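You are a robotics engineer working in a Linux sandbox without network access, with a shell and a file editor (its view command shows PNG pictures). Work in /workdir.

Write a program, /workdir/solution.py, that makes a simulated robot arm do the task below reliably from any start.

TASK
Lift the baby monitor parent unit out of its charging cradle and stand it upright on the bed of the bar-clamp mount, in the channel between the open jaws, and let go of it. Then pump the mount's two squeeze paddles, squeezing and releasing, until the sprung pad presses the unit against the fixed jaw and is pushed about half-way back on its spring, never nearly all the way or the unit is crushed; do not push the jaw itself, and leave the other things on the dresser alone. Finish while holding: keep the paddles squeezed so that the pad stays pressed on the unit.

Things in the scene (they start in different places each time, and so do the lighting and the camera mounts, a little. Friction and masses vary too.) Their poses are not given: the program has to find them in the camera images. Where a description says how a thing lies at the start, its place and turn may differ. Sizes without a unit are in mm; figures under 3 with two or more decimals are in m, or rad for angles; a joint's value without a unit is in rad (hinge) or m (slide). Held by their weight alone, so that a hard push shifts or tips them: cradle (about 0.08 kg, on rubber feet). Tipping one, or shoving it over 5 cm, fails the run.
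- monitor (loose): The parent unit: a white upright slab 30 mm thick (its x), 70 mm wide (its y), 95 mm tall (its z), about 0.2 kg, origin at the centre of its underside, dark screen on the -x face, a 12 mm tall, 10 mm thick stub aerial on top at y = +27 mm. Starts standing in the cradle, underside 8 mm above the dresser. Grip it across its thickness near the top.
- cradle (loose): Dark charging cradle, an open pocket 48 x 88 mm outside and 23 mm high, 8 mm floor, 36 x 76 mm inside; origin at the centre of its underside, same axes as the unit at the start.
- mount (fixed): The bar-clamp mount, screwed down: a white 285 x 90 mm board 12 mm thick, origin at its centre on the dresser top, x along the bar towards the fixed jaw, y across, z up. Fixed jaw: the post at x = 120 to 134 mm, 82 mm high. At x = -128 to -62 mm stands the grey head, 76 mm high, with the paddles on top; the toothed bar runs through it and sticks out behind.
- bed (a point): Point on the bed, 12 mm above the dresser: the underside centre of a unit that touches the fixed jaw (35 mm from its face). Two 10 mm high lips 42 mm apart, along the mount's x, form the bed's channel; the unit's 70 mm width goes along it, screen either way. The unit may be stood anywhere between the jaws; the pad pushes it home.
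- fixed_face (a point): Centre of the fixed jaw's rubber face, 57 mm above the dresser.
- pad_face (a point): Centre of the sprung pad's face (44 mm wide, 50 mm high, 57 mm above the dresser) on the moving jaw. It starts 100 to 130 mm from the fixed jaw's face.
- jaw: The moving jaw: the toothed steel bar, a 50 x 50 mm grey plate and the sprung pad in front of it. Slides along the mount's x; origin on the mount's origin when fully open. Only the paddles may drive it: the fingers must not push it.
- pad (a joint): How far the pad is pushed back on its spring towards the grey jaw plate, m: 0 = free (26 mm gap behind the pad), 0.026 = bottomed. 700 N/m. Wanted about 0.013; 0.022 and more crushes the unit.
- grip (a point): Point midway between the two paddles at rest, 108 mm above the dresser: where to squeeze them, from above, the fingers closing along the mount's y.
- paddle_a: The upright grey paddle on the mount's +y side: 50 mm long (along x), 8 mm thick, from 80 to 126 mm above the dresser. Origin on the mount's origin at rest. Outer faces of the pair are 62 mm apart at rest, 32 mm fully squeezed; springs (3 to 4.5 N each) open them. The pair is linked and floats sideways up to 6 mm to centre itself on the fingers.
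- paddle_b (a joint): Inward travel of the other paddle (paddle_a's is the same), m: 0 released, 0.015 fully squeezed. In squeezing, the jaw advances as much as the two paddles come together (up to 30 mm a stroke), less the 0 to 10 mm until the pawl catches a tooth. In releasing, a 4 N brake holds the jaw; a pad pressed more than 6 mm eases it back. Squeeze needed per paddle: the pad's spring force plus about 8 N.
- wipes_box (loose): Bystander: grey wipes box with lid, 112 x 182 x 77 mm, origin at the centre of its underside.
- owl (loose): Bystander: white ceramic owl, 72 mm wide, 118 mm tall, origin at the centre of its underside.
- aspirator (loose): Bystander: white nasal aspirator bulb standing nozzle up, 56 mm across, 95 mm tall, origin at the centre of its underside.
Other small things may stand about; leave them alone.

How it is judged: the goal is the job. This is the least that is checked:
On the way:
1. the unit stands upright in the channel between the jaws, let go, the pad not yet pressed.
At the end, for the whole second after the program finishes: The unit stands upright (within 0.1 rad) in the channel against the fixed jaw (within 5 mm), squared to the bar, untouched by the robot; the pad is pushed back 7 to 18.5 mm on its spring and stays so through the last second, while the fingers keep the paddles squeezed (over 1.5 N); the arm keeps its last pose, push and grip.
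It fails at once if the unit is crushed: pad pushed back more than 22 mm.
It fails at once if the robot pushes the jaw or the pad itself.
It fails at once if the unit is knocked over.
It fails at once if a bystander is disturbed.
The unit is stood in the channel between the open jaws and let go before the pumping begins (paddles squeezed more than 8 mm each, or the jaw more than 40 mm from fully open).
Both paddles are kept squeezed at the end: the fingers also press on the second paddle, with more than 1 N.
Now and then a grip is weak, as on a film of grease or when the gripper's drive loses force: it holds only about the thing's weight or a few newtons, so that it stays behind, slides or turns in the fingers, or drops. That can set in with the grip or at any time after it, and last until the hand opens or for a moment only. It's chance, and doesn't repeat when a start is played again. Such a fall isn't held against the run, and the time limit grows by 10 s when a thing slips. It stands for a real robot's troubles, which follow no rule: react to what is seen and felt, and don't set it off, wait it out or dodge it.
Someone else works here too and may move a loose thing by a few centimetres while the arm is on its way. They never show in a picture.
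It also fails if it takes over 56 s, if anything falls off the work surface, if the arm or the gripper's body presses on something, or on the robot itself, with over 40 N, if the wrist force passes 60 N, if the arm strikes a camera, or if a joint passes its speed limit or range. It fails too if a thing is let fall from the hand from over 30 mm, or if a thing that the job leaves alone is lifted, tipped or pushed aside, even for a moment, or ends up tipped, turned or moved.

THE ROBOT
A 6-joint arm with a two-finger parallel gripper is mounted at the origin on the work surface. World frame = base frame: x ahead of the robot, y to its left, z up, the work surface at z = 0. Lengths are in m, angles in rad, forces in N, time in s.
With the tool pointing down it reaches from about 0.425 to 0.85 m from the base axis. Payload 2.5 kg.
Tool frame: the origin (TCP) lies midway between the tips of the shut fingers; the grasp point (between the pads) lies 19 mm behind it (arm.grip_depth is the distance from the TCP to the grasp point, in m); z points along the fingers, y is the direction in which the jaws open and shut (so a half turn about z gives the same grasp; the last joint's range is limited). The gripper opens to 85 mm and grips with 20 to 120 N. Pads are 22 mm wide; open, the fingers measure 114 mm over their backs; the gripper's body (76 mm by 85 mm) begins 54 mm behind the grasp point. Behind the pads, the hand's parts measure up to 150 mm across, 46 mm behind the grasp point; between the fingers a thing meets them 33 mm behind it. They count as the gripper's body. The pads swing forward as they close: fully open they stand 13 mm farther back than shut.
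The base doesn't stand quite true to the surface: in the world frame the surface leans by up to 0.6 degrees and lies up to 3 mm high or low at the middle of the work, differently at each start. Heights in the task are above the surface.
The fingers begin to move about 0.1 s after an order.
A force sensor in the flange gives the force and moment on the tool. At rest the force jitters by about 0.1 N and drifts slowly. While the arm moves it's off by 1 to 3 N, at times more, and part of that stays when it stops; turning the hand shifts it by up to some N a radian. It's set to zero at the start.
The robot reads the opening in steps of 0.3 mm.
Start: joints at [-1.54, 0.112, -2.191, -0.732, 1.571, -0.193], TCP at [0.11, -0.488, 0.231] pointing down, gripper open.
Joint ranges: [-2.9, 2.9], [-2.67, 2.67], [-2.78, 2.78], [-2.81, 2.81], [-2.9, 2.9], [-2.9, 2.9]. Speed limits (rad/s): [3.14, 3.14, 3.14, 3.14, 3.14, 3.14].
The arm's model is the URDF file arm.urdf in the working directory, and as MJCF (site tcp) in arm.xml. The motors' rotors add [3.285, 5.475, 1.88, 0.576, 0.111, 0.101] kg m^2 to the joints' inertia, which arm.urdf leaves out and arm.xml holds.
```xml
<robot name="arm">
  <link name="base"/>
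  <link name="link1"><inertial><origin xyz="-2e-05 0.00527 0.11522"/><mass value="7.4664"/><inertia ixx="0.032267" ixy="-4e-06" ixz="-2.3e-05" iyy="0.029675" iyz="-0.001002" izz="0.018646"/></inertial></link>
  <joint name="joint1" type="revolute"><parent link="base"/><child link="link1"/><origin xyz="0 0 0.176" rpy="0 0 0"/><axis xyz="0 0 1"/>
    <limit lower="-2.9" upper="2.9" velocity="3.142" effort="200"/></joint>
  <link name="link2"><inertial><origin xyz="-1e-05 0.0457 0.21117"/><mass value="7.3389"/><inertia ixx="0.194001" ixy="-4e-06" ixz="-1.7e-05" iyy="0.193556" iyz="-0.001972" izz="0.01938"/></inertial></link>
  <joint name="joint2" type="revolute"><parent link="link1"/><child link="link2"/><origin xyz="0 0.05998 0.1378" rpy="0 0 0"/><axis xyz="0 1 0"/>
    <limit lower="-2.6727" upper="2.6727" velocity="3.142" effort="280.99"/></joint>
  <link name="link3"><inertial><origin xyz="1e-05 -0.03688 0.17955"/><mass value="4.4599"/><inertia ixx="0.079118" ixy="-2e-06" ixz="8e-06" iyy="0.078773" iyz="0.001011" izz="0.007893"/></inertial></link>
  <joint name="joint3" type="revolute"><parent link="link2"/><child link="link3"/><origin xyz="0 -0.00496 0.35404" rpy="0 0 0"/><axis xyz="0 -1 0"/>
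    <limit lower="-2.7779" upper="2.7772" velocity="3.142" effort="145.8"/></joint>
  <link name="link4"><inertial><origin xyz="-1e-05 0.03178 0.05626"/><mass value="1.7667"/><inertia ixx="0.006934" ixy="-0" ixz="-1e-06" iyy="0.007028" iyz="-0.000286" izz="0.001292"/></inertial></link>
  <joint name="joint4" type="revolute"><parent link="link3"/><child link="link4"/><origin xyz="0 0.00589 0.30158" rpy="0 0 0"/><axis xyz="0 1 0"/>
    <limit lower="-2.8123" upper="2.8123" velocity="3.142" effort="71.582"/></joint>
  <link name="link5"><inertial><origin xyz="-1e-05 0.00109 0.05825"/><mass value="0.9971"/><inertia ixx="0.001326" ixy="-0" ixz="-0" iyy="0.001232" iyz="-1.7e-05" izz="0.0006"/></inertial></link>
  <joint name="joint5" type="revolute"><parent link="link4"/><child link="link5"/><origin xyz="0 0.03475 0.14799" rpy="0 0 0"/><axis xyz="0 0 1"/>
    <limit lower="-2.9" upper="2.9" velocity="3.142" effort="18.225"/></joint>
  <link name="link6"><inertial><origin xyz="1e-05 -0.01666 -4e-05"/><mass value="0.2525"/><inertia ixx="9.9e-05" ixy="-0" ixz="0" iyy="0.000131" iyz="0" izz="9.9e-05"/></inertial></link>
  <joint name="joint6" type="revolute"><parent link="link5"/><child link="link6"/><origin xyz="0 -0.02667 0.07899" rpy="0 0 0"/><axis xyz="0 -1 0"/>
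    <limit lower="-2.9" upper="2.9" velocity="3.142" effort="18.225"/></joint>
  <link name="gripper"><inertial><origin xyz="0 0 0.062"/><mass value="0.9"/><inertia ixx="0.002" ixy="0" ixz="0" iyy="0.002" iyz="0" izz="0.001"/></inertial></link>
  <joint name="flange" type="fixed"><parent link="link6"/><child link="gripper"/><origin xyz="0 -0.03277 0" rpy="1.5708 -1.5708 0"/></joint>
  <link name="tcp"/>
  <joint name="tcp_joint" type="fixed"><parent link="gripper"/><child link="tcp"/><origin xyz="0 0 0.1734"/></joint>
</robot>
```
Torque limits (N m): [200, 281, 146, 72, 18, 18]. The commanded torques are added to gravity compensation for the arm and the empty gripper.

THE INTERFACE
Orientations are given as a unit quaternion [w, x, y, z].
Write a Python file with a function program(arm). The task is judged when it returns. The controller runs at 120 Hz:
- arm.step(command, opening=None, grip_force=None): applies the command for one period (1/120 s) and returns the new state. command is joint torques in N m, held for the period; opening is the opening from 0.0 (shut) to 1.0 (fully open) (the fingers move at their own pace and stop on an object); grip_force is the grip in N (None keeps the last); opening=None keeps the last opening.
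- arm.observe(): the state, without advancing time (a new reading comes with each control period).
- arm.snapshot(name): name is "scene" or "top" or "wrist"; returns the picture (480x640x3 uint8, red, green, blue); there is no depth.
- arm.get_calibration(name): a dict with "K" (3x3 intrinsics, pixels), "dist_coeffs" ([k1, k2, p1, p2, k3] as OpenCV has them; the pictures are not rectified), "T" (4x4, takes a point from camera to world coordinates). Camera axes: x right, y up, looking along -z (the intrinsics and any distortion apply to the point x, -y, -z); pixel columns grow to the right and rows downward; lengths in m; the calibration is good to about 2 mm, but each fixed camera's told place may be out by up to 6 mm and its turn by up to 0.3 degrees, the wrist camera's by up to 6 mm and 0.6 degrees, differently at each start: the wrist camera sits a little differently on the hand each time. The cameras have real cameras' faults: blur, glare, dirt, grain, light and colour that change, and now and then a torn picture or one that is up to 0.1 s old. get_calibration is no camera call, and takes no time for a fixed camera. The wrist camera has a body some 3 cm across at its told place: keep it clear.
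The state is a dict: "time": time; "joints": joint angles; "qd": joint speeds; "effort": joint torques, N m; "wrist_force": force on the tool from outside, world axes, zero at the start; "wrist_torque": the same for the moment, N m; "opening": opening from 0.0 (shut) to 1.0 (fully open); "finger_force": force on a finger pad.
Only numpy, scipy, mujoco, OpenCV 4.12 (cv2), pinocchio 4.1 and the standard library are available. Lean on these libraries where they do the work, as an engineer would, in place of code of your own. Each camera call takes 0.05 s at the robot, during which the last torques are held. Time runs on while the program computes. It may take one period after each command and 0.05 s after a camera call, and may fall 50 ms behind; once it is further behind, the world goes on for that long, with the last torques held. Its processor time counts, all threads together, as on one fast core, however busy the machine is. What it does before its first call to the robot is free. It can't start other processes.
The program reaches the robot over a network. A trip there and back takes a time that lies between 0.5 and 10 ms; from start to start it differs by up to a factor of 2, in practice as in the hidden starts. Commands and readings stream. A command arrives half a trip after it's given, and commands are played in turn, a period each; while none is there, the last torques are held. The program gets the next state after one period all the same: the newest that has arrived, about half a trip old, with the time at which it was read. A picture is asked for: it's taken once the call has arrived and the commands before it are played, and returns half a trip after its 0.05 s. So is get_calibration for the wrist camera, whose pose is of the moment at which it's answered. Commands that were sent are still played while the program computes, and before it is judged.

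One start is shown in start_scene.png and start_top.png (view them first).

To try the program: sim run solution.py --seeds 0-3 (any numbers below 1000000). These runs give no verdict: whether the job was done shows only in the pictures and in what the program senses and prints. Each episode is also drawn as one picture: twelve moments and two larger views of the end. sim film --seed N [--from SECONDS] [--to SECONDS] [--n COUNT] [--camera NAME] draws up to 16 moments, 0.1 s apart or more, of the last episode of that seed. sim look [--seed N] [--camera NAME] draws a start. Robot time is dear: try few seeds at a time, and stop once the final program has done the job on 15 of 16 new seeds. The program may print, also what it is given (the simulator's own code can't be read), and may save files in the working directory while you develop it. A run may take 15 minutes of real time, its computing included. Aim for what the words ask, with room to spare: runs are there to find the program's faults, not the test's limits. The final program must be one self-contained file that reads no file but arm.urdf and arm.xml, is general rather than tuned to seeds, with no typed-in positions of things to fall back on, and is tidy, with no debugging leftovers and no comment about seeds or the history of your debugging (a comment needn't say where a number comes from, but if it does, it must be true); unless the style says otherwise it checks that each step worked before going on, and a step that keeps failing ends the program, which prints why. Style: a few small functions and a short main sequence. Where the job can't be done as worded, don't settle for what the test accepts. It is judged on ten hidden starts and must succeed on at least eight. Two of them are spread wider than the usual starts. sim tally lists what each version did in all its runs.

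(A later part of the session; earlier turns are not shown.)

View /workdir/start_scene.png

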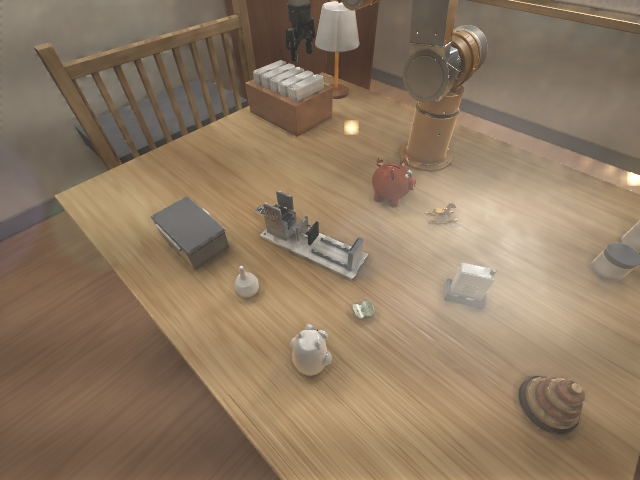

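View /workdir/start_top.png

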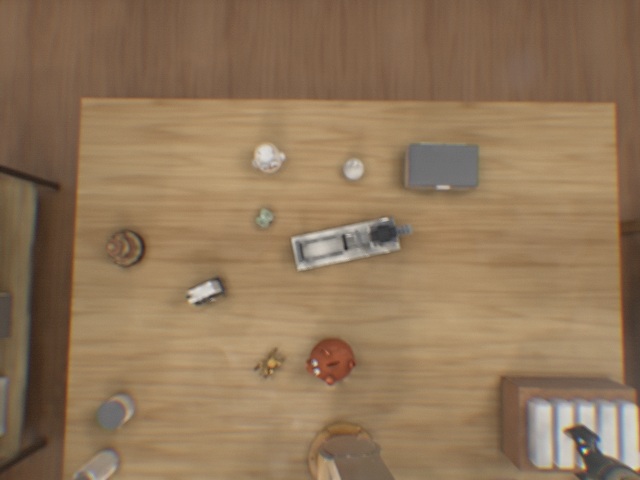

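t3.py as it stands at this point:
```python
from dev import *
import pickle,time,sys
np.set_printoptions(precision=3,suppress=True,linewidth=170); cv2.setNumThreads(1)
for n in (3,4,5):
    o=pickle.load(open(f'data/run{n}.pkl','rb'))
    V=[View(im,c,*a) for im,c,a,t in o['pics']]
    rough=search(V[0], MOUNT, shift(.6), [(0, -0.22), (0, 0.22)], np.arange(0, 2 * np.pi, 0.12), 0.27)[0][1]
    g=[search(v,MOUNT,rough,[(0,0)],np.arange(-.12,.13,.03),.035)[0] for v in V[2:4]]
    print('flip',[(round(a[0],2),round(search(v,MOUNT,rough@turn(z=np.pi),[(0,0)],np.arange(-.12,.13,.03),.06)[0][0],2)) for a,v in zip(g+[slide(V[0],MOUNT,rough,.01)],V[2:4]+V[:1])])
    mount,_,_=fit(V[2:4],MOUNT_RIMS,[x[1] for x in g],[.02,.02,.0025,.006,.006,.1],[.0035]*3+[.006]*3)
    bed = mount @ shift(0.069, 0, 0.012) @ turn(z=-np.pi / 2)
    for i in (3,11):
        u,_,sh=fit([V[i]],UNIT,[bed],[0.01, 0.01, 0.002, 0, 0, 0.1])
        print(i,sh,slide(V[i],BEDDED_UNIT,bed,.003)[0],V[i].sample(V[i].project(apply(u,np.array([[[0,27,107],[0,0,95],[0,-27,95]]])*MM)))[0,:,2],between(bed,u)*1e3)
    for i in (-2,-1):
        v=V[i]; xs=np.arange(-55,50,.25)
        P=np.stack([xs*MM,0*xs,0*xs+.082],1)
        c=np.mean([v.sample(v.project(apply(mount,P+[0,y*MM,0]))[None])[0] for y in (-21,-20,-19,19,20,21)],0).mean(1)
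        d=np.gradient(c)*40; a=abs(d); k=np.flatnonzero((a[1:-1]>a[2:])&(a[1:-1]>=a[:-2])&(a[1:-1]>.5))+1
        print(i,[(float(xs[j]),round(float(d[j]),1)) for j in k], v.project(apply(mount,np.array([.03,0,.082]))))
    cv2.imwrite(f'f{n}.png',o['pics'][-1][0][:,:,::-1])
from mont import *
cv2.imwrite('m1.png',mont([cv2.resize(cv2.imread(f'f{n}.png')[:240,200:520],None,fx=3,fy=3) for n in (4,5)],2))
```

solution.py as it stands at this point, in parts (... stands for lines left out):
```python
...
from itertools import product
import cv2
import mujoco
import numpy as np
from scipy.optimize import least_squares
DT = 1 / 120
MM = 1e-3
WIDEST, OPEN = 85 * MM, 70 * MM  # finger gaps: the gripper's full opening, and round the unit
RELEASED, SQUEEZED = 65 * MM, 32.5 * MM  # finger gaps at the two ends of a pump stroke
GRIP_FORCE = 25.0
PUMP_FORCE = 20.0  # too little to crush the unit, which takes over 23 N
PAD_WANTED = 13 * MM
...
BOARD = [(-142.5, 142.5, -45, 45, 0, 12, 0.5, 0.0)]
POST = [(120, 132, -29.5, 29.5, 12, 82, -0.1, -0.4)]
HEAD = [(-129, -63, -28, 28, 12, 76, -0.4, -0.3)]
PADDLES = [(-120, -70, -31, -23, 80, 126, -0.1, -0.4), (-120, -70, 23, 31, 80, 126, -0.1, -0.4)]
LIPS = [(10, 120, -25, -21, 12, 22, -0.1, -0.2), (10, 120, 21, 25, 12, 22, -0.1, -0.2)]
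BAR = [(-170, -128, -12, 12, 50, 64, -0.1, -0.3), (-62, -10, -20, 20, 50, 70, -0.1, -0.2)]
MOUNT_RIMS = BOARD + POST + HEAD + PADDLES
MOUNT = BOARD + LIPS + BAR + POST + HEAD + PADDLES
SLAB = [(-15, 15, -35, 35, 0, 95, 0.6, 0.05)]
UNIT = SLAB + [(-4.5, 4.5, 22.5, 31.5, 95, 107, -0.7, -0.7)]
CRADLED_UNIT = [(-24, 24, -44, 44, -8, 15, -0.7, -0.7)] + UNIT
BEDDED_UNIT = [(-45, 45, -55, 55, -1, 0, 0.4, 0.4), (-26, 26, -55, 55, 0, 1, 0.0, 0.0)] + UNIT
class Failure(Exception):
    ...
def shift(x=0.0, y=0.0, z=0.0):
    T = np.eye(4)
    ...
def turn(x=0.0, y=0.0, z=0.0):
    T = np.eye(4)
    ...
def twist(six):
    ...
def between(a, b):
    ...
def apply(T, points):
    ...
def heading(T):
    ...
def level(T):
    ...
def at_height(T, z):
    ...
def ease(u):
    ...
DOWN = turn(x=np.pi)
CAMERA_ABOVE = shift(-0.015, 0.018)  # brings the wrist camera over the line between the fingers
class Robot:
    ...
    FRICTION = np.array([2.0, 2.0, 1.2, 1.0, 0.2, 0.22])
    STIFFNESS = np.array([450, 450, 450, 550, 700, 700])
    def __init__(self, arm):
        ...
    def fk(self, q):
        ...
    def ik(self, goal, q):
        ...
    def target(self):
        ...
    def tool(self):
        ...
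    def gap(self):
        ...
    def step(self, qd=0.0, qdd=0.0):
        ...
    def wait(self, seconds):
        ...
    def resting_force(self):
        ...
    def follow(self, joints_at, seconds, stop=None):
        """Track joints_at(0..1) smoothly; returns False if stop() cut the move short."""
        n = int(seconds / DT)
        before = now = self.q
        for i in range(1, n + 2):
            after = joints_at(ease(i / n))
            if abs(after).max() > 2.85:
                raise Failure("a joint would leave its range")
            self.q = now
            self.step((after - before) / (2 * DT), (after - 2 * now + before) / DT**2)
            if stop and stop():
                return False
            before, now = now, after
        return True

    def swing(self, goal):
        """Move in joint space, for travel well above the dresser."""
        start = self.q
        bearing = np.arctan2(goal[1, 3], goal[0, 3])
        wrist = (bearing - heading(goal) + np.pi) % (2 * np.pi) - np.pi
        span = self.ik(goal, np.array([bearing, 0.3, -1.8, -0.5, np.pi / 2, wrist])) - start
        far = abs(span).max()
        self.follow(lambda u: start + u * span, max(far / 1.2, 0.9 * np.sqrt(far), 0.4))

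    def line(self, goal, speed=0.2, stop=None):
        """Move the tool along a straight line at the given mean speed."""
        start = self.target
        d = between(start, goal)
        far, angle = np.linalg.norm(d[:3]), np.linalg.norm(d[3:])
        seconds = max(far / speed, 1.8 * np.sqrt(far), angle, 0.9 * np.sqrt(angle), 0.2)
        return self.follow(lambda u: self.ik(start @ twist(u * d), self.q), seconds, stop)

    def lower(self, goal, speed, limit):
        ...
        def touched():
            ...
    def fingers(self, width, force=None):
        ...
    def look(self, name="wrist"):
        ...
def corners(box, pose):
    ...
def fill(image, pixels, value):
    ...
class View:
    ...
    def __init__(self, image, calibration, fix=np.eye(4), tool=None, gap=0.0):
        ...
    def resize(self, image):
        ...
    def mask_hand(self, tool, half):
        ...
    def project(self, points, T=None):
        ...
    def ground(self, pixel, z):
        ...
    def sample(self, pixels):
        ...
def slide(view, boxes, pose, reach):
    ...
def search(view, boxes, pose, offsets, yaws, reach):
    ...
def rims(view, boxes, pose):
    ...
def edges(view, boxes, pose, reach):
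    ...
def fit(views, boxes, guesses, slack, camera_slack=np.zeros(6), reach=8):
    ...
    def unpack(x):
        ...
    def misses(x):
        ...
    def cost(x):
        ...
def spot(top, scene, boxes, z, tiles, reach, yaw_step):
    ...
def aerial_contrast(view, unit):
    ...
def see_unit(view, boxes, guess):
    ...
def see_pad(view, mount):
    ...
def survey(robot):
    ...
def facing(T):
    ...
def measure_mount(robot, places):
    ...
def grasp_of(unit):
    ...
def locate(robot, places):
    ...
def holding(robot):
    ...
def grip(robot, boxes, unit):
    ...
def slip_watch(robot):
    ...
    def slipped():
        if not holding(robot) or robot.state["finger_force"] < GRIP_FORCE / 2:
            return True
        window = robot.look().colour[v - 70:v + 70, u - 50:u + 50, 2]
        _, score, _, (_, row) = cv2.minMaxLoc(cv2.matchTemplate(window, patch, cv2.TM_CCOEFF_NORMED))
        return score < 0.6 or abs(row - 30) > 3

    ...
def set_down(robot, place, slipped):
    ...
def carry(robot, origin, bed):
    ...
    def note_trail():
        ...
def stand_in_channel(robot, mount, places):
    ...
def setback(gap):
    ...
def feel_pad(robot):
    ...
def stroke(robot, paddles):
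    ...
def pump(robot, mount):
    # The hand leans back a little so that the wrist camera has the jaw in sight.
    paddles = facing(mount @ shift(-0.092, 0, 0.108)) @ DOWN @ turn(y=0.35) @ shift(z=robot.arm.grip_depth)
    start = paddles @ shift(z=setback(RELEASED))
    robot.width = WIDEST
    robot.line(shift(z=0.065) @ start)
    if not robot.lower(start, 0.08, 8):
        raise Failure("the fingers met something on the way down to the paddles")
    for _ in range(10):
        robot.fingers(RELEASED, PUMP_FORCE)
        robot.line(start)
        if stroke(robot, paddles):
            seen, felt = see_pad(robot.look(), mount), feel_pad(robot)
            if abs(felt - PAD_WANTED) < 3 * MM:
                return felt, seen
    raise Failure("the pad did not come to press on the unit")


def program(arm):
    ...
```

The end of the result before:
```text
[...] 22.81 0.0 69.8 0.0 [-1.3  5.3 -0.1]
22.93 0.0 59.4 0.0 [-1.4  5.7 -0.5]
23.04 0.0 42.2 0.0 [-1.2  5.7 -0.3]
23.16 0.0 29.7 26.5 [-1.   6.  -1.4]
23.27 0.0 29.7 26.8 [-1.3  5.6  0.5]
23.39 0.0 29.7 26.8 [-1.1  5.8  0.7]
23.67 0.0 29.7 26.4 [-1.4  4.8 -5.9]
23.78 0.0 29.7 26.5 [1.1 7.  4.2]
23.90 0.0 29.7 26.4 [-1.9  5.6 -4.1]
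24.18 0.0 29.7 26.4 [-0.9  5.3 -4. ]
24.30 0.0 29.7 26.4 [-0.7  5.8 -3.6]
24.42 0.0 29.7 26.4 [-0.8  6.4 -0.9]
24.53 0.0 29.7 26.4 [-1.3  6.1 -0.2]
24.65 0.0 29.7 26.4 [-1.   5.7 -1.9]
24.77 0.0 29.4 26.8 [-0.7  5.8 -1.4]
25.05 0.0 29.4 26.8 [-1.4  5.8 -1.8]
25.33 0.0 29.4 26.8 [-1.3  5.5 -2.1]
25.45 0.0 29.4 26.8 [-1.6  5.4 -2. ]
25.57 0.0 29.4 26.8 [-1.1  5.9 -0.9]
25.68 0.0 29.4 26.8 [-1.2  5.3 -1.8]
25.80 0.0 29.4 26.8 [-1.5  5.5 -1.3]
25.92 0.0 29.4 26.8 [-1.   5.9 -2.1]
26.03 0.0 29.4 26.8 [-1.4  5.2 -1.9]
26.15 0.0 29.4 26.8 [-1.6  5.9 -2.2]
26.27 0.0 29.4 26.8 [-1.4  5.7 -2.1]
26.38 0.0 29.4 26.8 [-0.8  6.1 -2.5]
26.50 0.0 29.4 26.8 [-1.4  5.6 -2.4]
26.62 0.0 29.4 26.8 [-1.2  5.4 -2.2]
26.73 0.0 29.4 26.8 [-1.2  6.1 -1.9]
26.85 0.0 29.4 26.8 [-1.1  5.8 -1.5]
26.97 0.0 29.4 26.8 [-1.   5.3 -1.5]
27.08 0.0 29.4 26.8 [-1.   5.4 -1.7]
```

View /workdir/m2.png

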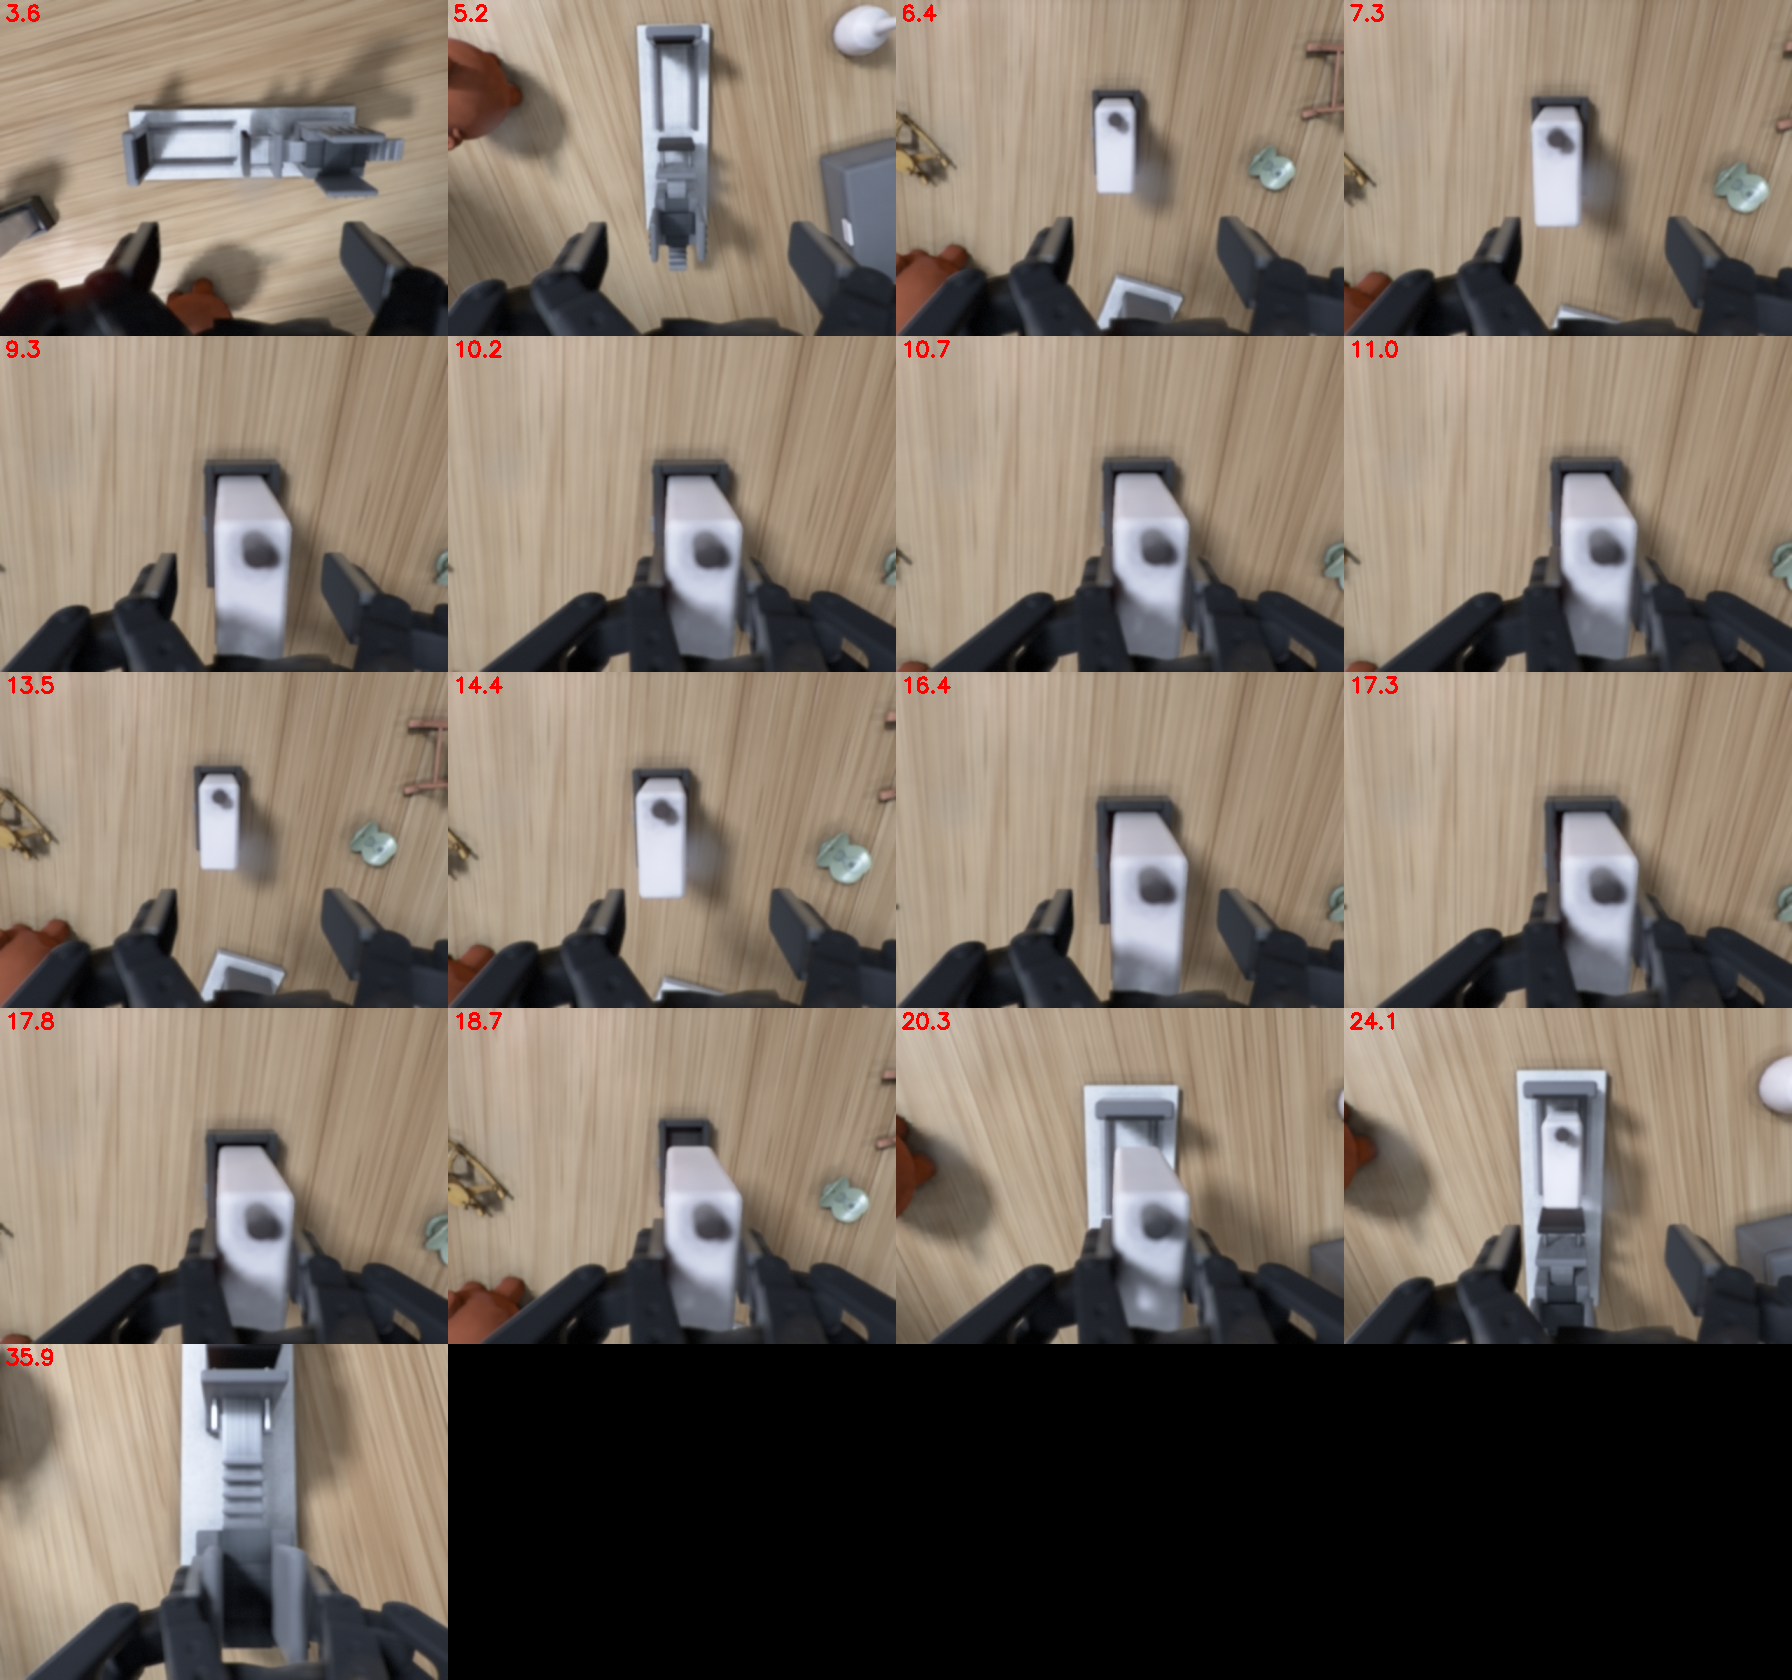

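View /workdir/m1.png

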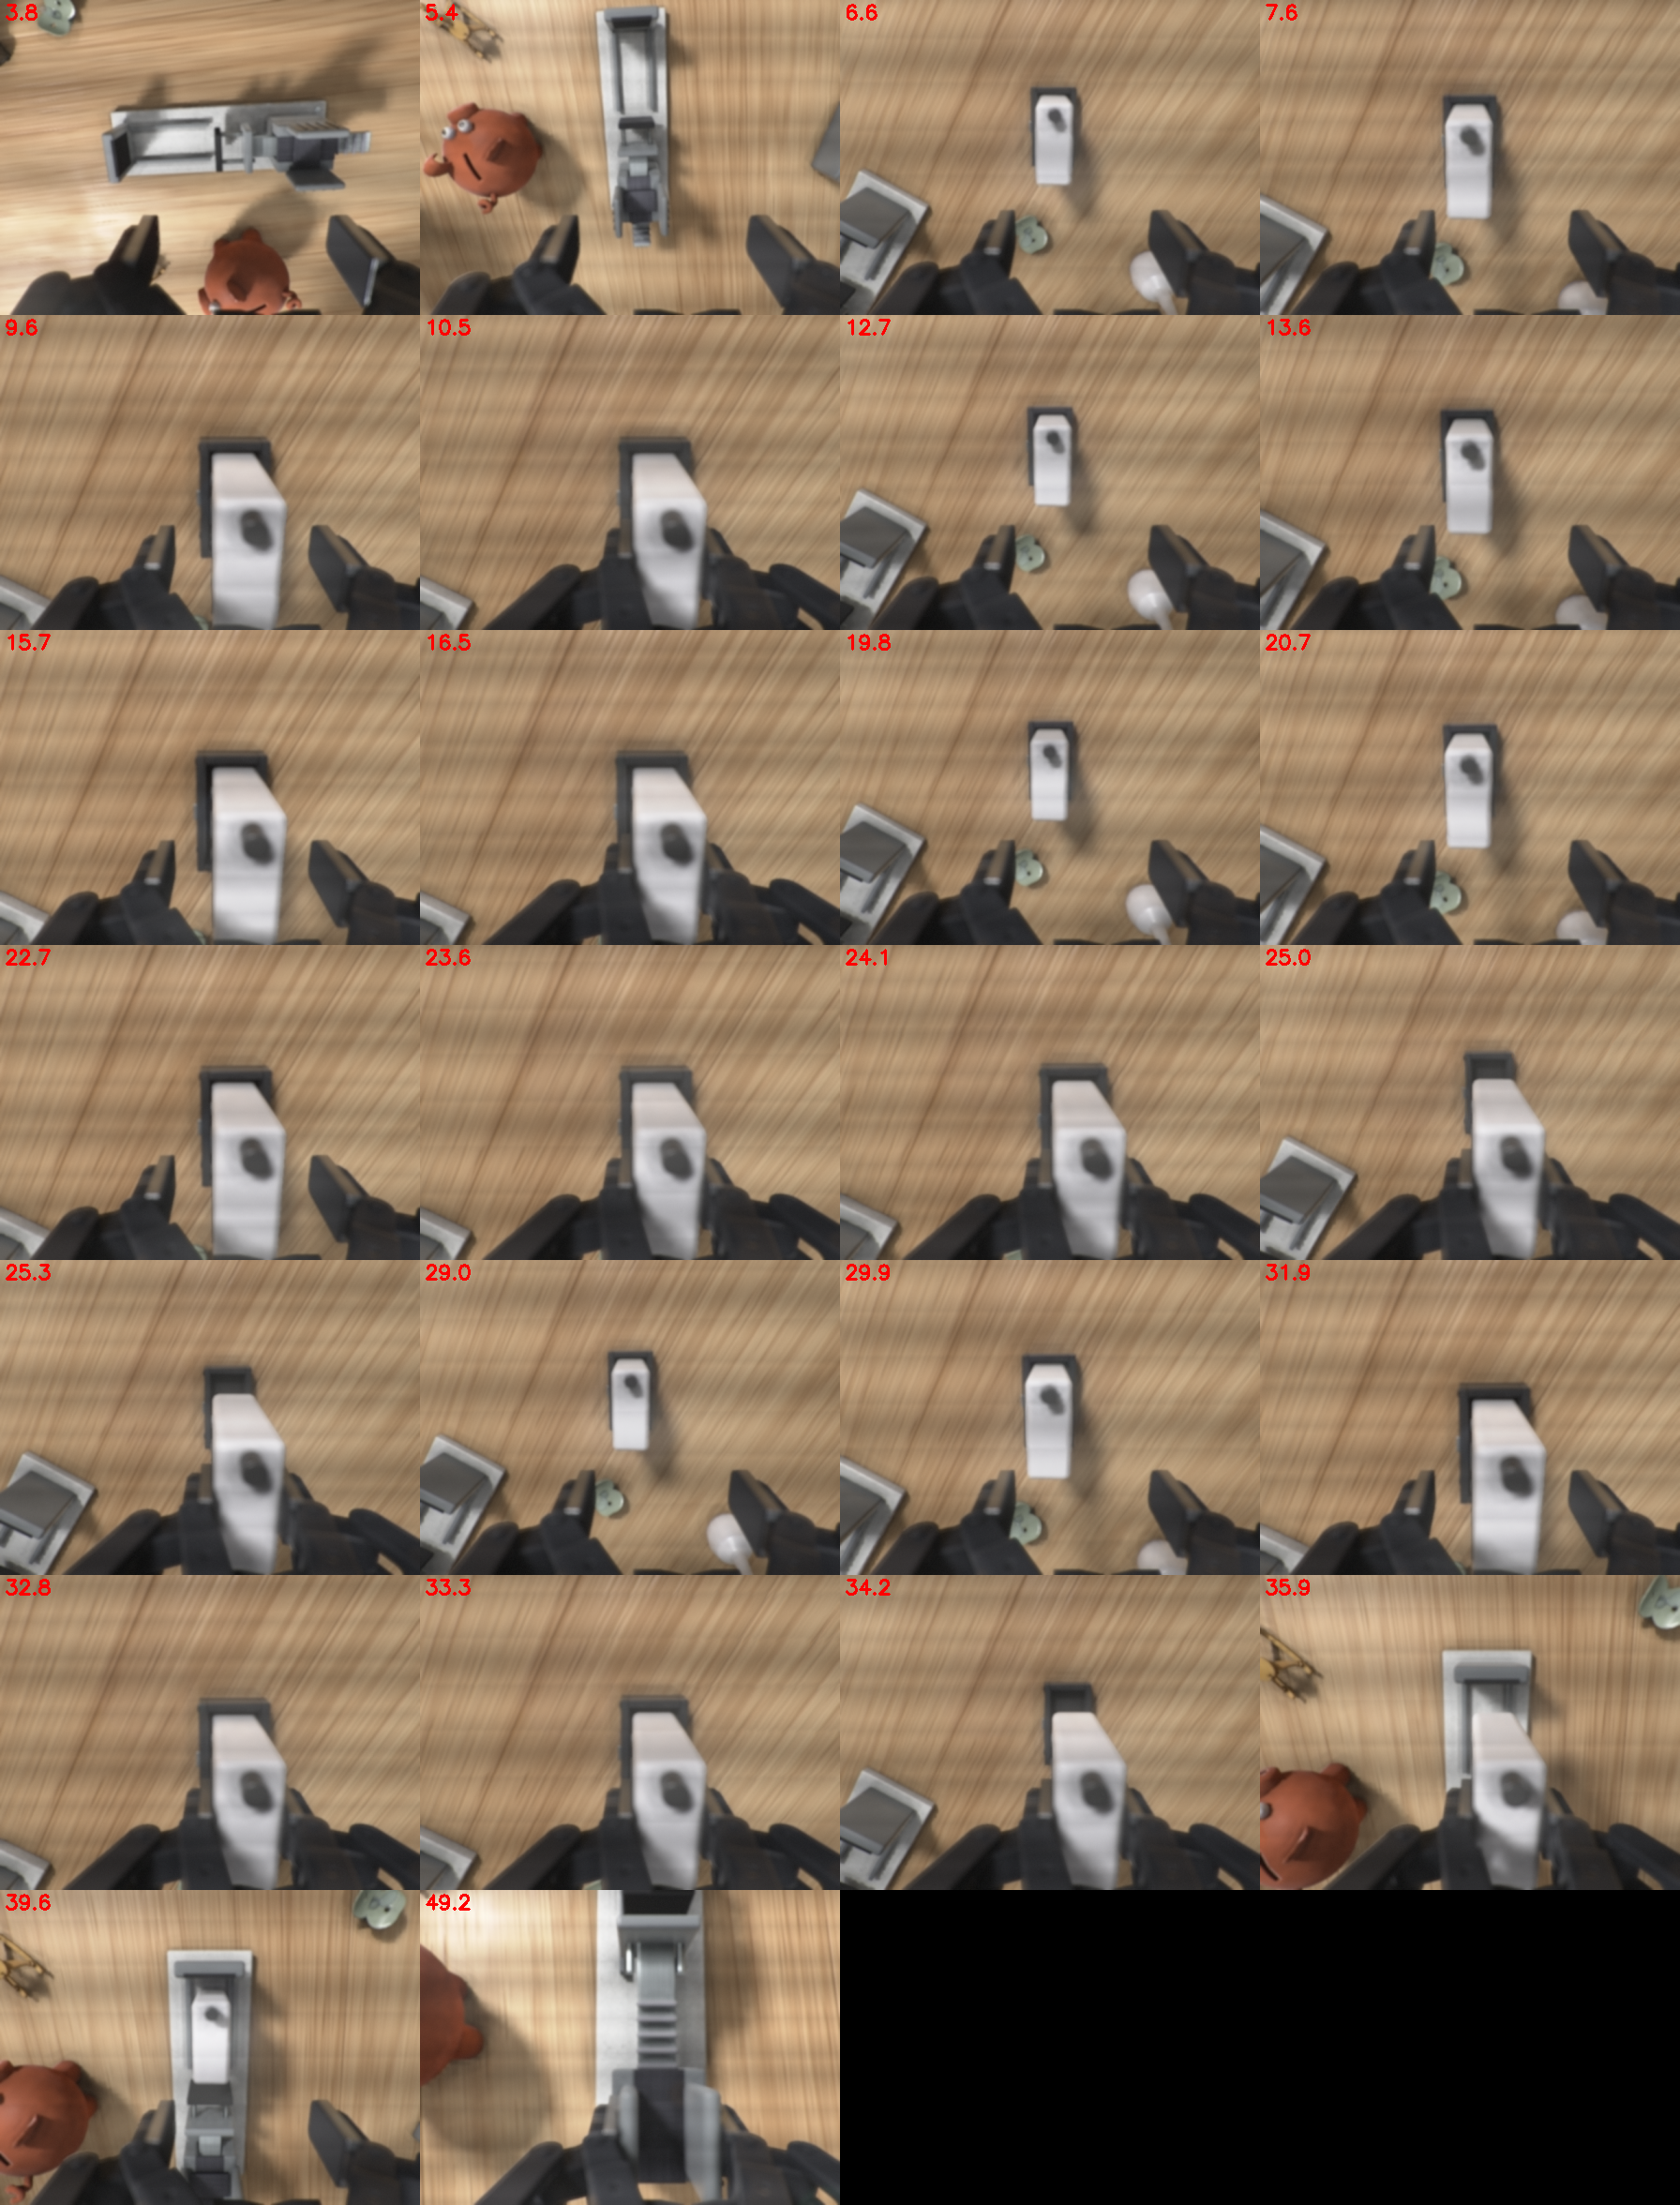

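```bash
cd /workdir; cat > t5.py <<'E'
from solution import *
import pickle,sys
np.set_printoptions(precision=1,suppress=True,linewidth=170)
for n in range(int(sys.argv[1]),int(sys.argv[2])):
    o=pickle.load(open(f'data/run{n}.pkl','rb')); ref=None; out=[]
    for im,c,a,t in o['pics'][2:-1]:
        if not .026<a[2]<.034: ref=None; continue
        V=View(im,c,*a)
        if ref is None:
            u,v=np.int32(V.project(apply(a[1],np.array([0.029,0,-0.036])))); ref=V.colour[v-40:v+40,u-40:u+40,2]; out.append('|'); continue
        s=cv2.matchTemplate(V.colour[v-70:v+70,u-50:u+50,2],ref,cv2.TM_CCOEFF_NORMED); _,b,_,(x,y)=cv2.minMaxLoc(s)
        out.append('%.1f:(%d %.1f %.2f)'%(t,x-10,y-30+.5*(s[y-1,x]-s[y+1,x])/(s[y-1,x]+s[y+1,x]-2*b),b))
    print(n,*out)
E
python t5.py 3 18; python -c "
import pickle,numpy as np
from solution import *
np.set_printoptions(precision=1,suppress=True,linewidth=170)
o=pickle.load(open('data/run17.pkl','rb'))
class A: observe=lambda s:{'joints':np.zeros(6)}
r=Robot(A()); T0=None
for op,f,s in o['steps'][::3]:
    if 23.3<s['time']<24.8:
        T=r.fk(s['joints']); T0=T if T0 is None else T0
        print('%.2f %.1f'%(s['time'],s['finger_force']),s['wrist_force'],between(T0,T)*1e3)
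"; sim film --seed 14 --from 12.6 --to 14.1 --n 12
```

```text
3 | 10.8:(0 -0.0 1.00) 11.6:(0 -0.1 1.00) 13.3:(3 0.2 0.97)
4 | 10.7:(0 -0.0 1.00) 11.6:(0 -0.0 1.00) 12.9:(0 -0.3 0.98)
5 | 11.1:(0 -0.1 1.00) 12.0:(-1 0.0 1.00) 14.5:(-1 0.9 0.93)
6 | 10.7:(0 -0.4 1.00) 11.5:(0 -0.8 1.00) 13.1:(-1 -3.3 0.92)
7 | 10.6:(0 -0.3 1.00) 11.5:(0 0.0 1.00) 13.3:(0 -0.1 0.98)
8 | 10.7:(0 0.1 1.00) 11.6:(0 -0.2 0.99) 12.8:(0 -0.4 0.97)
9 | 10.7:(0 -0.1 1.00) 11.5:(0 -0.1 1.00) 13.3:(3 0.1 0.95)
10 | 10.4:(0 -0.0 1.00) 11.3:(-1 -0.2 1.00) 13.0:(-2 -0.4 0.96)
11 | 10.5:(0 -0.1 1.00) 11.3:(0 -0.1 0.99) 12.9:(-9 0.7 0.85)
12 | 10.8:(0 -0.0 1.00) 11.6:(0 0.1 1.00) 14.4:(-10 -0.7 0.54)
13 | 10.6:(-1 1.1 0.97) 11.4:(0 0.6 0.99) 13.5:(1 0.9 0.99)
14 | 19.0:(0 -0.0 1.00) 19.9:(0 -0.2 1.00) 22.0:(2 0.0 0.96)
15 | 11.0:(0 -0.1 1.00) 11.8:(0 -0.2 1.00)
16 | 10.7:(-1 -3.8 1.00) 11.0:(-1 -3.8 1.00) | 17.8:(0 -0.0 1.00) 18.7:(0 -0.2 1.00) 20.3:(1 -1.0 0.99)
17 | | | 24.1:(0 0.5 0.99) 25.0:(-1 -4.4 0.97) 25.3:(-1 -3.5 0.94) | 33.3:(1 2.8 0.99) 34.2:(1 2.6 0.99) 35.9:(2 0.4 0.96)
23.32 26.8 [-1.3  5.5  0.7] [ 0.  0. -0.  0.  0.  0.]
23.34 26.8 [-1.3  5.7  0.7] [-0.  0. -0. -0. -0. -0.]
23.37 26.8 [-1.3  5.6  0.9] [-0.  0. -0. -0. -0. -0.]
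23.39 26.8 [-1.1  5.8  0.7] [-0.   0.  -0.  -0.  -0.  -0.1]
23.42 26.8 [-1.2  5.6  0.5] [-0.   0.  -0.  -0.  -0.  -0.2]
23.60 26.8 [-1.4  5.8  0.8] [-0.   0.  -0.  -0.   0.  -0.8]
23.62 26.5 [ 0.3  6.1 -2.3] [-0.  -0.1 -0.1  0.3  0.  -0.8]
23.65 26.5 [-0.9  5.6 -4.2] [-0.  -0.8 -0.4  2.2  0.2 -0.7]
23.68 26.4 [-1.9  4.8 -6.1] [-0.  -1.4 -2.   3.9  0.3 -0.6]
23.70 26.4 [-2.1  4.1 -5. ] [-0.  -1.1 -5.4  2.8  0.1 -0.7]
23.73 26.4 [-1.4  4.8 -1.5] [-0.   0.3 -9.8 -1.5 -0.2 -0.9]
23.75 26.5 [-0.9  5.8  2. ] [ -0.    2.  -13.8  -6.9  -0.7  -1. ]
23.77 26.5 [0.1 6.7 4.3] [ -0.1   3.  -15.7 -10.2  -1.   -1.1]
23.80 26.5 [0.6 6.8 2.4] [ -0.1   2.5 -14.7  -8.3  -0.8  -1. ]
23.82 26.5 [-0.6  5.8 -1.7] [ -0.1   0.6 -11.9  -2.3  -0.3  -0.8]
23.85 26.4 [-1.9  5.4 -5.3] [-0.  -1.3 -9.3  3.6  0.2 -0.6]
23.88 26.4 [-2.9  5.3 -5.5] [ 0.1 -2.1 -8.3  6.2  0.5 -0.7]
23.90 26.4 [-1.9  5.6 -4.1] [ 0.1 -1.6 -9.   4.6  0.4 -0.8]
23.93 26.3 [-0.9  6.3 -1.6] [  0.1  -0.4 -10.8   0.9   0.1  -0.9]
24.12 26.4 [-1.4  5.4 -2. ] [ -0.    0.6 -13.3  -3.   -0.3  -0.9]
24.14 26.4 [-0.9  5.4 -1.5] [ -0.1   0.6 -13.4  -3.   -0.4  -0.9]
24.17 26.4 [-0.4  5.7 -2.6] [ -0.1   0.2 -13.3  -1.5  -0.2  -0.8]
24.19 26.4 [-1.2  5.7 -4.7] [ -0.1  -0.7 -13.7   1.5   0.1  -0.6]
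24.22 26.4 [-1.5  5.1 -6.1] [ -0.   -1.5 -15.2   4.2   0.3  -0.6]
24.24 26.4 [-1.8  5.5 -6.1] [  0.   -1.9 -18.6   5.3   0.4  -0.6]
24.27 26.4 [-1.6  5.6 -6.1] [  0.1  -1.6 -24.    4.5   0.4  -0.7]
24.29 26.4 [-0.9  5.8 -4.6] [  0.   -0.9 -31.1   2.1   0.2  -0.8]
24.32 26.4 [-0.2  5.6 -3.7] [ -0.    0.1 -39.3  -1.   -0.1  -0.8]
24.34 26.4 [-0.2  5.9 -0.8] [ -0.1   0.9 -47.9  -3.6  -0.4  -0.8]
24.37 26.4 [ 0.2  6.9 -1.1] [ -0.1   1.3 -56.3  -5.1  -0.6  -0.9]
24.39 26.4 [-0.5  6.5 -1.3] [ -0.1   1.4 -64.2  -5.4  -0.6  -0.9]
24.42 26.4 [-0.8  6.4 -0.9] [ -0.    1.2 -71.4  -4.7  -0.5  -1. ]
24.44 26.4 [-1.6  5.7 -0.3] [  0.    0.9 -78.1  -3.6  -0.4  -1. ]
24.47 26.4 [-1.9  5.5 -1.1] [  0.1   0.7 -84.   -2.5  -0.3  -1. ]
24.49 26.4 [-1.4  5.4 -1.3] [  0.1   0.5 -89.3  -1.7  -0.2  -1. ]
24.52 26.4 [-1.6  5.8 -0.2] [  0.1   0.3 -93.6  -1.2  -0.2  -1. ]
24.54 26.4 [-1.2  6.2 -0.1] [  0.1   0.2 -96.9  -0.7  -0.1  -1.1]
24.57 26.4 [-1.7  6.2  0.1] [  0.2   0.1 -98.9   0.   -0.   -1.1]
24.59 26.4 [-1.3  5.8  0.1] [  0.2  -0.2 -99.8   1.    0.1  -1. ]
24.62 26.4 [-1.2  5.8 -0.3] [  0.2  -0.5 -99.7   2.4   0.2  -1. ]
24.64 26.4 [-0.8  6.2 -1.3] [  0.2  -1.  -99.    4.    0.3  -0.9]
24.67 26.1 [-1.6  5.9 -2.4] [  0.2  -1.4 -98.2   5.6   0.5  -0.9]
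24.69 25.6 [-1.8  5.7 -3.6] [  0.2  -1.7 -97.9   6.3   0.5  -0.8]
24.72 24.8 [-1.1  5.5 -3. ] [  0.2  -1.5 -98.4   5.6   0.5  -0.9]
24.74 26.8 [-1.2  5.8 -2.2] [  0.2  -1.  -99.3   3.8   0.4  -0.9]
24.77 26.8 [-0.7  5.8 -1.4] [   0.1   -0.5 -100.3    1.8    0.1   -0.9]
24.79 26.8 [-1.4  5.9 -0.9] [   0.1   -0.1 -101.2    0.3    0.    -1. ]
picture: /workdir/pics/part_0_14.png
```

```bash
cd /workdir; cat > t6.py <<'E'
import pickle,numpy as np
from solution import *
np.set_printoptions(precision=3,suppress=True,linewidth=170)
o=pickle.load(open('data/probe0.pkl','rb'))['log'][:300]
tau=np.array([l[3] for l in o]); q=np.array([l[4]['joints'] for l in o]); qd=np.array([l[4]['qd'] for l in o]); ef=np.array([l[4]['effort'] for l in o])
m=mujoco.MjModel.from_xml_path('arm.xml'); d=mujoco.MjData(m)
g=[]
for a in q: d.qpos[:]=a; mujoco.mj_forward(m,d); g.append(d.qfrc_bias.copy())
u=ef-np.array(g)
for j in range(6):
    A=np.stack([tau[6-k:300-k,j] for k in range(6)]+[np.ones(294)],1); print('effort',j,np.linalg.lstsq(A,u[6:,j],rcond=None)[0])
o=pickle.load(open('data/run17.pkl','rb'))['steps']
t=np.array([s[2]['time'] for s in o]); q=np.array([s[2]['joints'] for s in o]); qd=np.array([s[2]['qd'] for s in o]); ef=np.array([s[2]['effort'] for s in o])
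k=(t>23.59)&(t<23.94)
for a,b,c,e in zip(t[k],q[k]-q[k][0],qd[k],ef[k]-ef[k][0]): print('%.3f'%a,b[1:4]*1e3,c[1:4],e[1:4])
E
python t6.py
```

View /workdir/pics/part_0_14.png

```text
effort 0 [ 0.852  0.041  0.042  0.013 -0.023 -0.048  0.097]
effort 1 [ 0.967  0.009 -0.026 -0.039 -0.022  0.06   0.236]
effort 2 [ 0.893  0.026  0.037  0.004 -0.005 -0.042  0.197]
effort 3 [ 1.075  0.024 -0.116 -0.187 -0.168  0.335 -0.033]
effort 4 [ 1.003 -0.039 -0.059  0.079  0.292 -0.274 -0.003]
effort 5 [ 0.861  0.241  0.076 -0.166 -0.216  0.193  0.001]
23.592 [0. 0. 0.] [-0.    -0.001 -0.   ] [0. 0. 0.]
23.600 [ 0.002 -0.003  0.   ] [-0.003  0.     0.   ] [-11.787   1.136   0.7  ]
23.608 [-0.015 -0.023  0.015] [-0.027  0.     0.002] [-24.023   2.193   1.699]
23.617 [-0.115 -0.099  0.102] [-0.059 -0.     0.003] [-29.968   2.359   2.666]
23.625 [-0.368 -0.265  0.416] [-0.09  -0.     0.025] [-33.239   2.365   3.526]
23.633 [-0.798 -0.559  1.042] [-0.122 -0.     0.06 ] [-36.141   2.639   3.733]
23.642 [-1.533 -0.968  2.009] [-0.152 -0.001  0.098] [-37.651   3.078   3.546]
23.650 [-2.522 -1.435  3.323] [-0.182  0.     0.135] [-37.943   3.694   3.221]
23.658 [-3.802 -1.872  4.888] [-0.203 -0.002  0.171] [-36.143   4.229   2.799]
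23.667 [-5.374 -2.289  6.7  ] [-0.22  -0.003  0.201] [-34.539   5.065   2.094]
23.675 [-7.225 -2.502  8.625] [-0.232 -0.006  0.224] [-31.144   5.582   1.519]
23.683 [-9.248 -2.606 10.579] [-0.237 -0.006  0.235] [-26.228   5.889   1.048]
23.692 [-11.461  -2.559  12.474] [-0.236 -0.003  0.241] [-20.786   5.712   0.644]
23.700 [-13.788  -2.31   14.29 ] [-0.227 -0.001  0.237] [-13.907   4.931   0.374]
23.708 [-16.144  -1.888  15.886] [-0.212  0.001  0.221] [-7.089  3.938  0.23 ]
23.717 [-18.452  -1.372  17.253] [-0.192 -0.001  0.202] [-0.007  2.563  0.365]
23.725 [-20.618  -0.736  18.369] [-0.166  0.001  0.174] [6.856 1.39  0.538]
23.733 [-22.622  -0.05   19.196] [-0.138  0.001  0.141] [12.932 -0.326  0.916]
23.742 [-24.33    0.6    19.731] [-0.106 -0.001  0.107] [18.292 -1.888  1.388]
23.750 [-25.716   1.229  20.017] [-0.073  0.     0.072] [21.783 -3.16   1.925]
23.758 [-26.73    1.78   20.072] [-0.044  0.     0.04 ] [22.886 -4.389  2.446]
23.767 [-27.369   2.172  19.986] [-0.019  0.001  0.011] [22.301 -5.248  3.083]
23.775 [-27.613   2.411  19.805] [-0.002  0.     0.001] [19.006 -5.716  3.437]
23.783 [-27.505   2.47   19.729] [0.    0.    0.001] [13.793 -5.271  3.393]
23.792 [-27.164   2.315  19.856] [ 0.     0.    -0.001] [ 6.931 -4.75   3.475]
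23.800 [-26.616   1.941  20.236] [-0.001 -0.     0.001] [ 4.29  -4.451  3.583]
23.808 [-25.988   1.301  20.767] [ 0.001 -0.001 -0.   ] [ 2.545 -3.857  3.318]
23.817 [-25.278   0.516  21.367] [ 0.    -0.002  0.003] [-0.637 -2.581  3.046]
23.825 [-24.582  -0.336  22.006] [-0.002 -0.009  0.011] [-3.781 -0.937  2.484]
23.833 [-23.907  -1.18   22.665] [-0.    -0.013  0.021] [-6.88   1.208  1.827]
23.842 [-23.294  -1.945  23.294] [ 0.    -0.016  0.025] [-11.21    3.34    1.117]
23.850 [-22.82   -2.603  23.891] [-0.    -0.016  0.026] [-14.935   5.163   0.508]
23.858 [-22.492  -3.082  24.371] [ 0.001 -0.013  0.03 ] [-17.57    6.415   0.101]
23.867 [-22.282  -3.388  24.753] [-0.001 -0.009  0.028] [-20.131   7.119  -0.279]
23.875 [-22.217  -3.494  24.94 ] [ 0.001 -0.003  0.022] [-21.241   7.466  -0.364]
23.883 [-22.308  -3.401  25.026] [-0.003  0.001  0.014] [-22.147   7.457  -0.322]
23.892 [-22.515  -3.163  24.951] [-0.005  0.     0.009] [-20.984   6.947  -0.028]
23.900 [-22.818  -2.797  24.707] [-0.01   0.    -0.001] [-20.148   6.699   0.111]
23.908 [-23.229  -2.38   24.399] [-0.013  0.001 -0.002] [-17.809   5.933   0.591]
23.917 [-23.728  -1.964  24.051] [-0.017  0.     0.001] [-15.365   5.2     0.909]
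23.925 [-24.272  -1.516  23.728] [-0.016 -0.001  0.001] [-12.787   4.433   1.134]
23.933 [-24.784  -1.129  23.436] [-0.021 -0.001  0.001] [-10.925   3.775   1.421]
```

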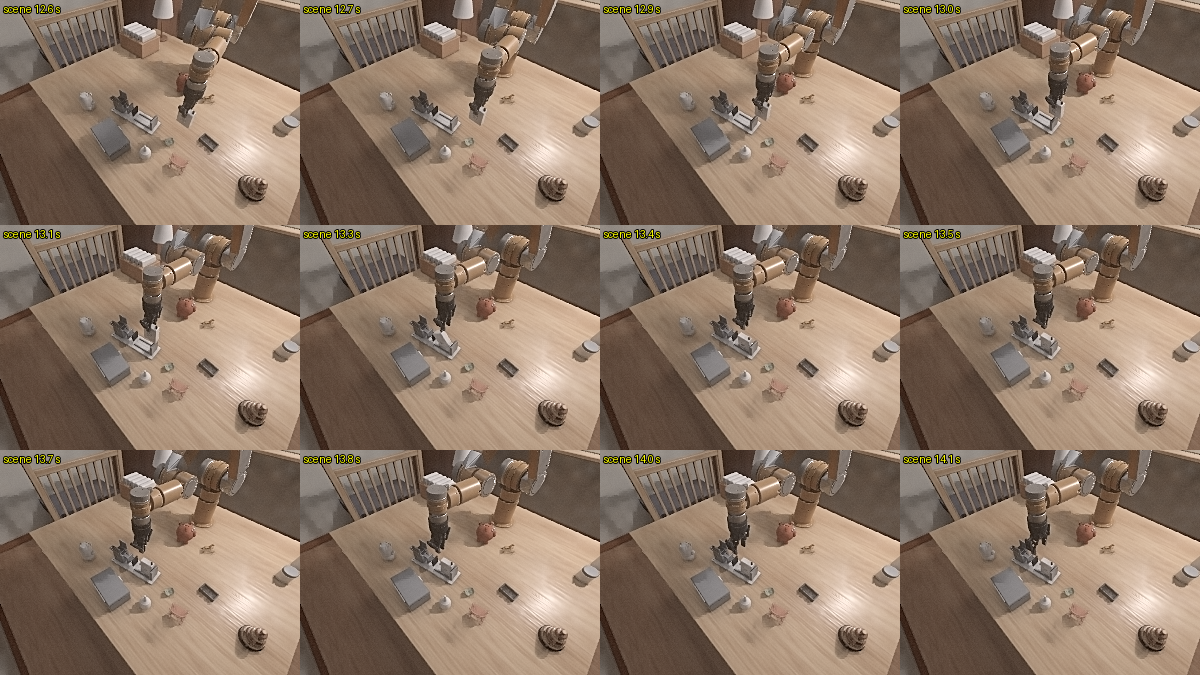

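```bash
cd /workdir; python - <<'E'
s=open('solution.py').read()
def rep(a,b):
    global s
    assert a in s,a
    s=s.replace(a,b)
rep("1.8 * np.sqrt(far), angle, 0.9 * np.sqrt(angle), 0.2)","2.2 * np.sqrt(far), angle, 0.9 * np.sqrt(angle))")
rep("max(far / 1.2, 0.9 * np.sqrt(far), 0.4)","max(far / 1.2, 0.9 * np.sqrt(far))")
rep("n = int(seconds / DT)","n = int(max(seconds, 0.45) / DT)  # a shorter move sets the springy joints ringing")
rep("abs(row - 30) > 3","abs(row - 30) > 5")
rep('''        robot.fingers(RELEASED, PUMP_FORCE)
        robot.line(start)
''','''        robot.width, robot.force = RELEASED, PUMP_FORCE
        robot.wait(0.2)
        robot.line(start)
''')
open('solution.py','w').write(s)
E
cat > fault.py <<'E'

_inner = program
def program(arm):
    """Development only: opens the fingers for a moment at a chosen point of the carry."""
    st={'p0':None,'t0':None}; kin=Robot(arm)
    class P:
        grip_depth=arm.grip_depth
        observe=staticmethod(arm.observe); snapshot=staticmethod(arm.snapshot); get_calibration=staticmethod(arm.get_calibration)
        def step(s,t,o=None,f=None):
            x=arm.observe()
            if o==0 and st['t0'] is None:
                p=kin.fk(x['joints'])[:3,3]
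                if st['p0'] is None: st['p0']=p
                if MODE[0](np.linalg.norm((p-st['p0'])[:2]),p[2]): st['t0']=x['time']; print('fault',x['time'])
            if st['t0'] is not None and x['time']-st['t0']<MODE[1]: o=max(o,.0315/.085)
            return arm.step(t,o,f)
    _inner(P())
E
mk(){ cat solution.py fault.py rec.py > dev.py; echo "MODE=$1" >> dev.py; sim run dev.py --seeds $2; }
mk "(lambda d,z:d>.06,.3)" 17-18; mk "(lambda d,z:d>.1 and z<.155,.3)" 19;  mk "(lambda d,z:z>.11,.3)" 20;  mk "(lambda d,z:d>.1,.06)" 21
```

```text
seed 17: ran (35.14 s, 3.73 s of it while the program computed)
  peaks (forces smoothed over 0.04 s; joint_speed as a share of its limit): {'wrist_N': 25.51, 'joint_speed': 0.72}
  printed:
    fault 13.175
    The unit was dropped on the way.
    The unit was not gripped.
    The unit was not gripped.
    The unit was not gripped.
    The unit was not gripped.
    The unit was not gripped.
    Stopped: the unit could not be stood in the channel.
    data/run19.pkl
seed 18: ran (16.12 s, 1.7 s of it while the program computed)
  peaks (forces smoothed over 0.04 s; joint_speed as a share of its limit): {'wrist_N': 20.66, 'joint_speed': 0.72}
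  printed:
    fault 12.7167
    Stopped: the unit meets something 89 mm above its place.
    data/run18.pkl
seed 17 drawn, picture: /workdir/pics/film_20_17.png
seed 18 drawn, picture: /workdir/pics/film_20_18.png
2 run
seed 19: ran (18.97 s, 2.26 s of it while the program computed)
  peaks (forces smoothed over 0.04 s; joint_speed as a share of its limit): {'wrist_N': 16.06, 'joint_speed': 0.72}
  printed:
    fault 13.8917
    Stopped: the unit was not found standing anywhere.
    data/run20.pkl
seed 19 drawn, picture: /workdir/pics/film_21_19.png
1 run
seed 20: ran (16.27 s, 2.31 s of it while the program computed)
  peaks (forces smoothed over 0.04 s; joint_speed as a share of its limit): {'wrist_N': 4.93, 'joint_speed': 0.72}
  printed:
    fault 11.775
    The unit slipped as it was lifted.
    Stopped: the unit was not found standing anywhere.
    data/run21.pkl
seed 20 drawn, picture: /workdir/pics/film_22_20.png
1 run
seed 21: ran (36.83 s, 2.62 s of it while the program computed)
  peaks (forces smoothed over 0.04 s; joint_speed as a share of its limit): {'wrist_N': 14.52, 'joint_speed': 0.72}
  printed:
    fault 12.975
    The unit was dropped on the way.
    The unit stands in the channel.
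    Holding, with the pad pressed 13.4 mm as felt and 12.0 mm as seen.
    data/run22.pkl
seed 21 drawn, picture: /workdir/pics/film_23_21.png
1 run
```

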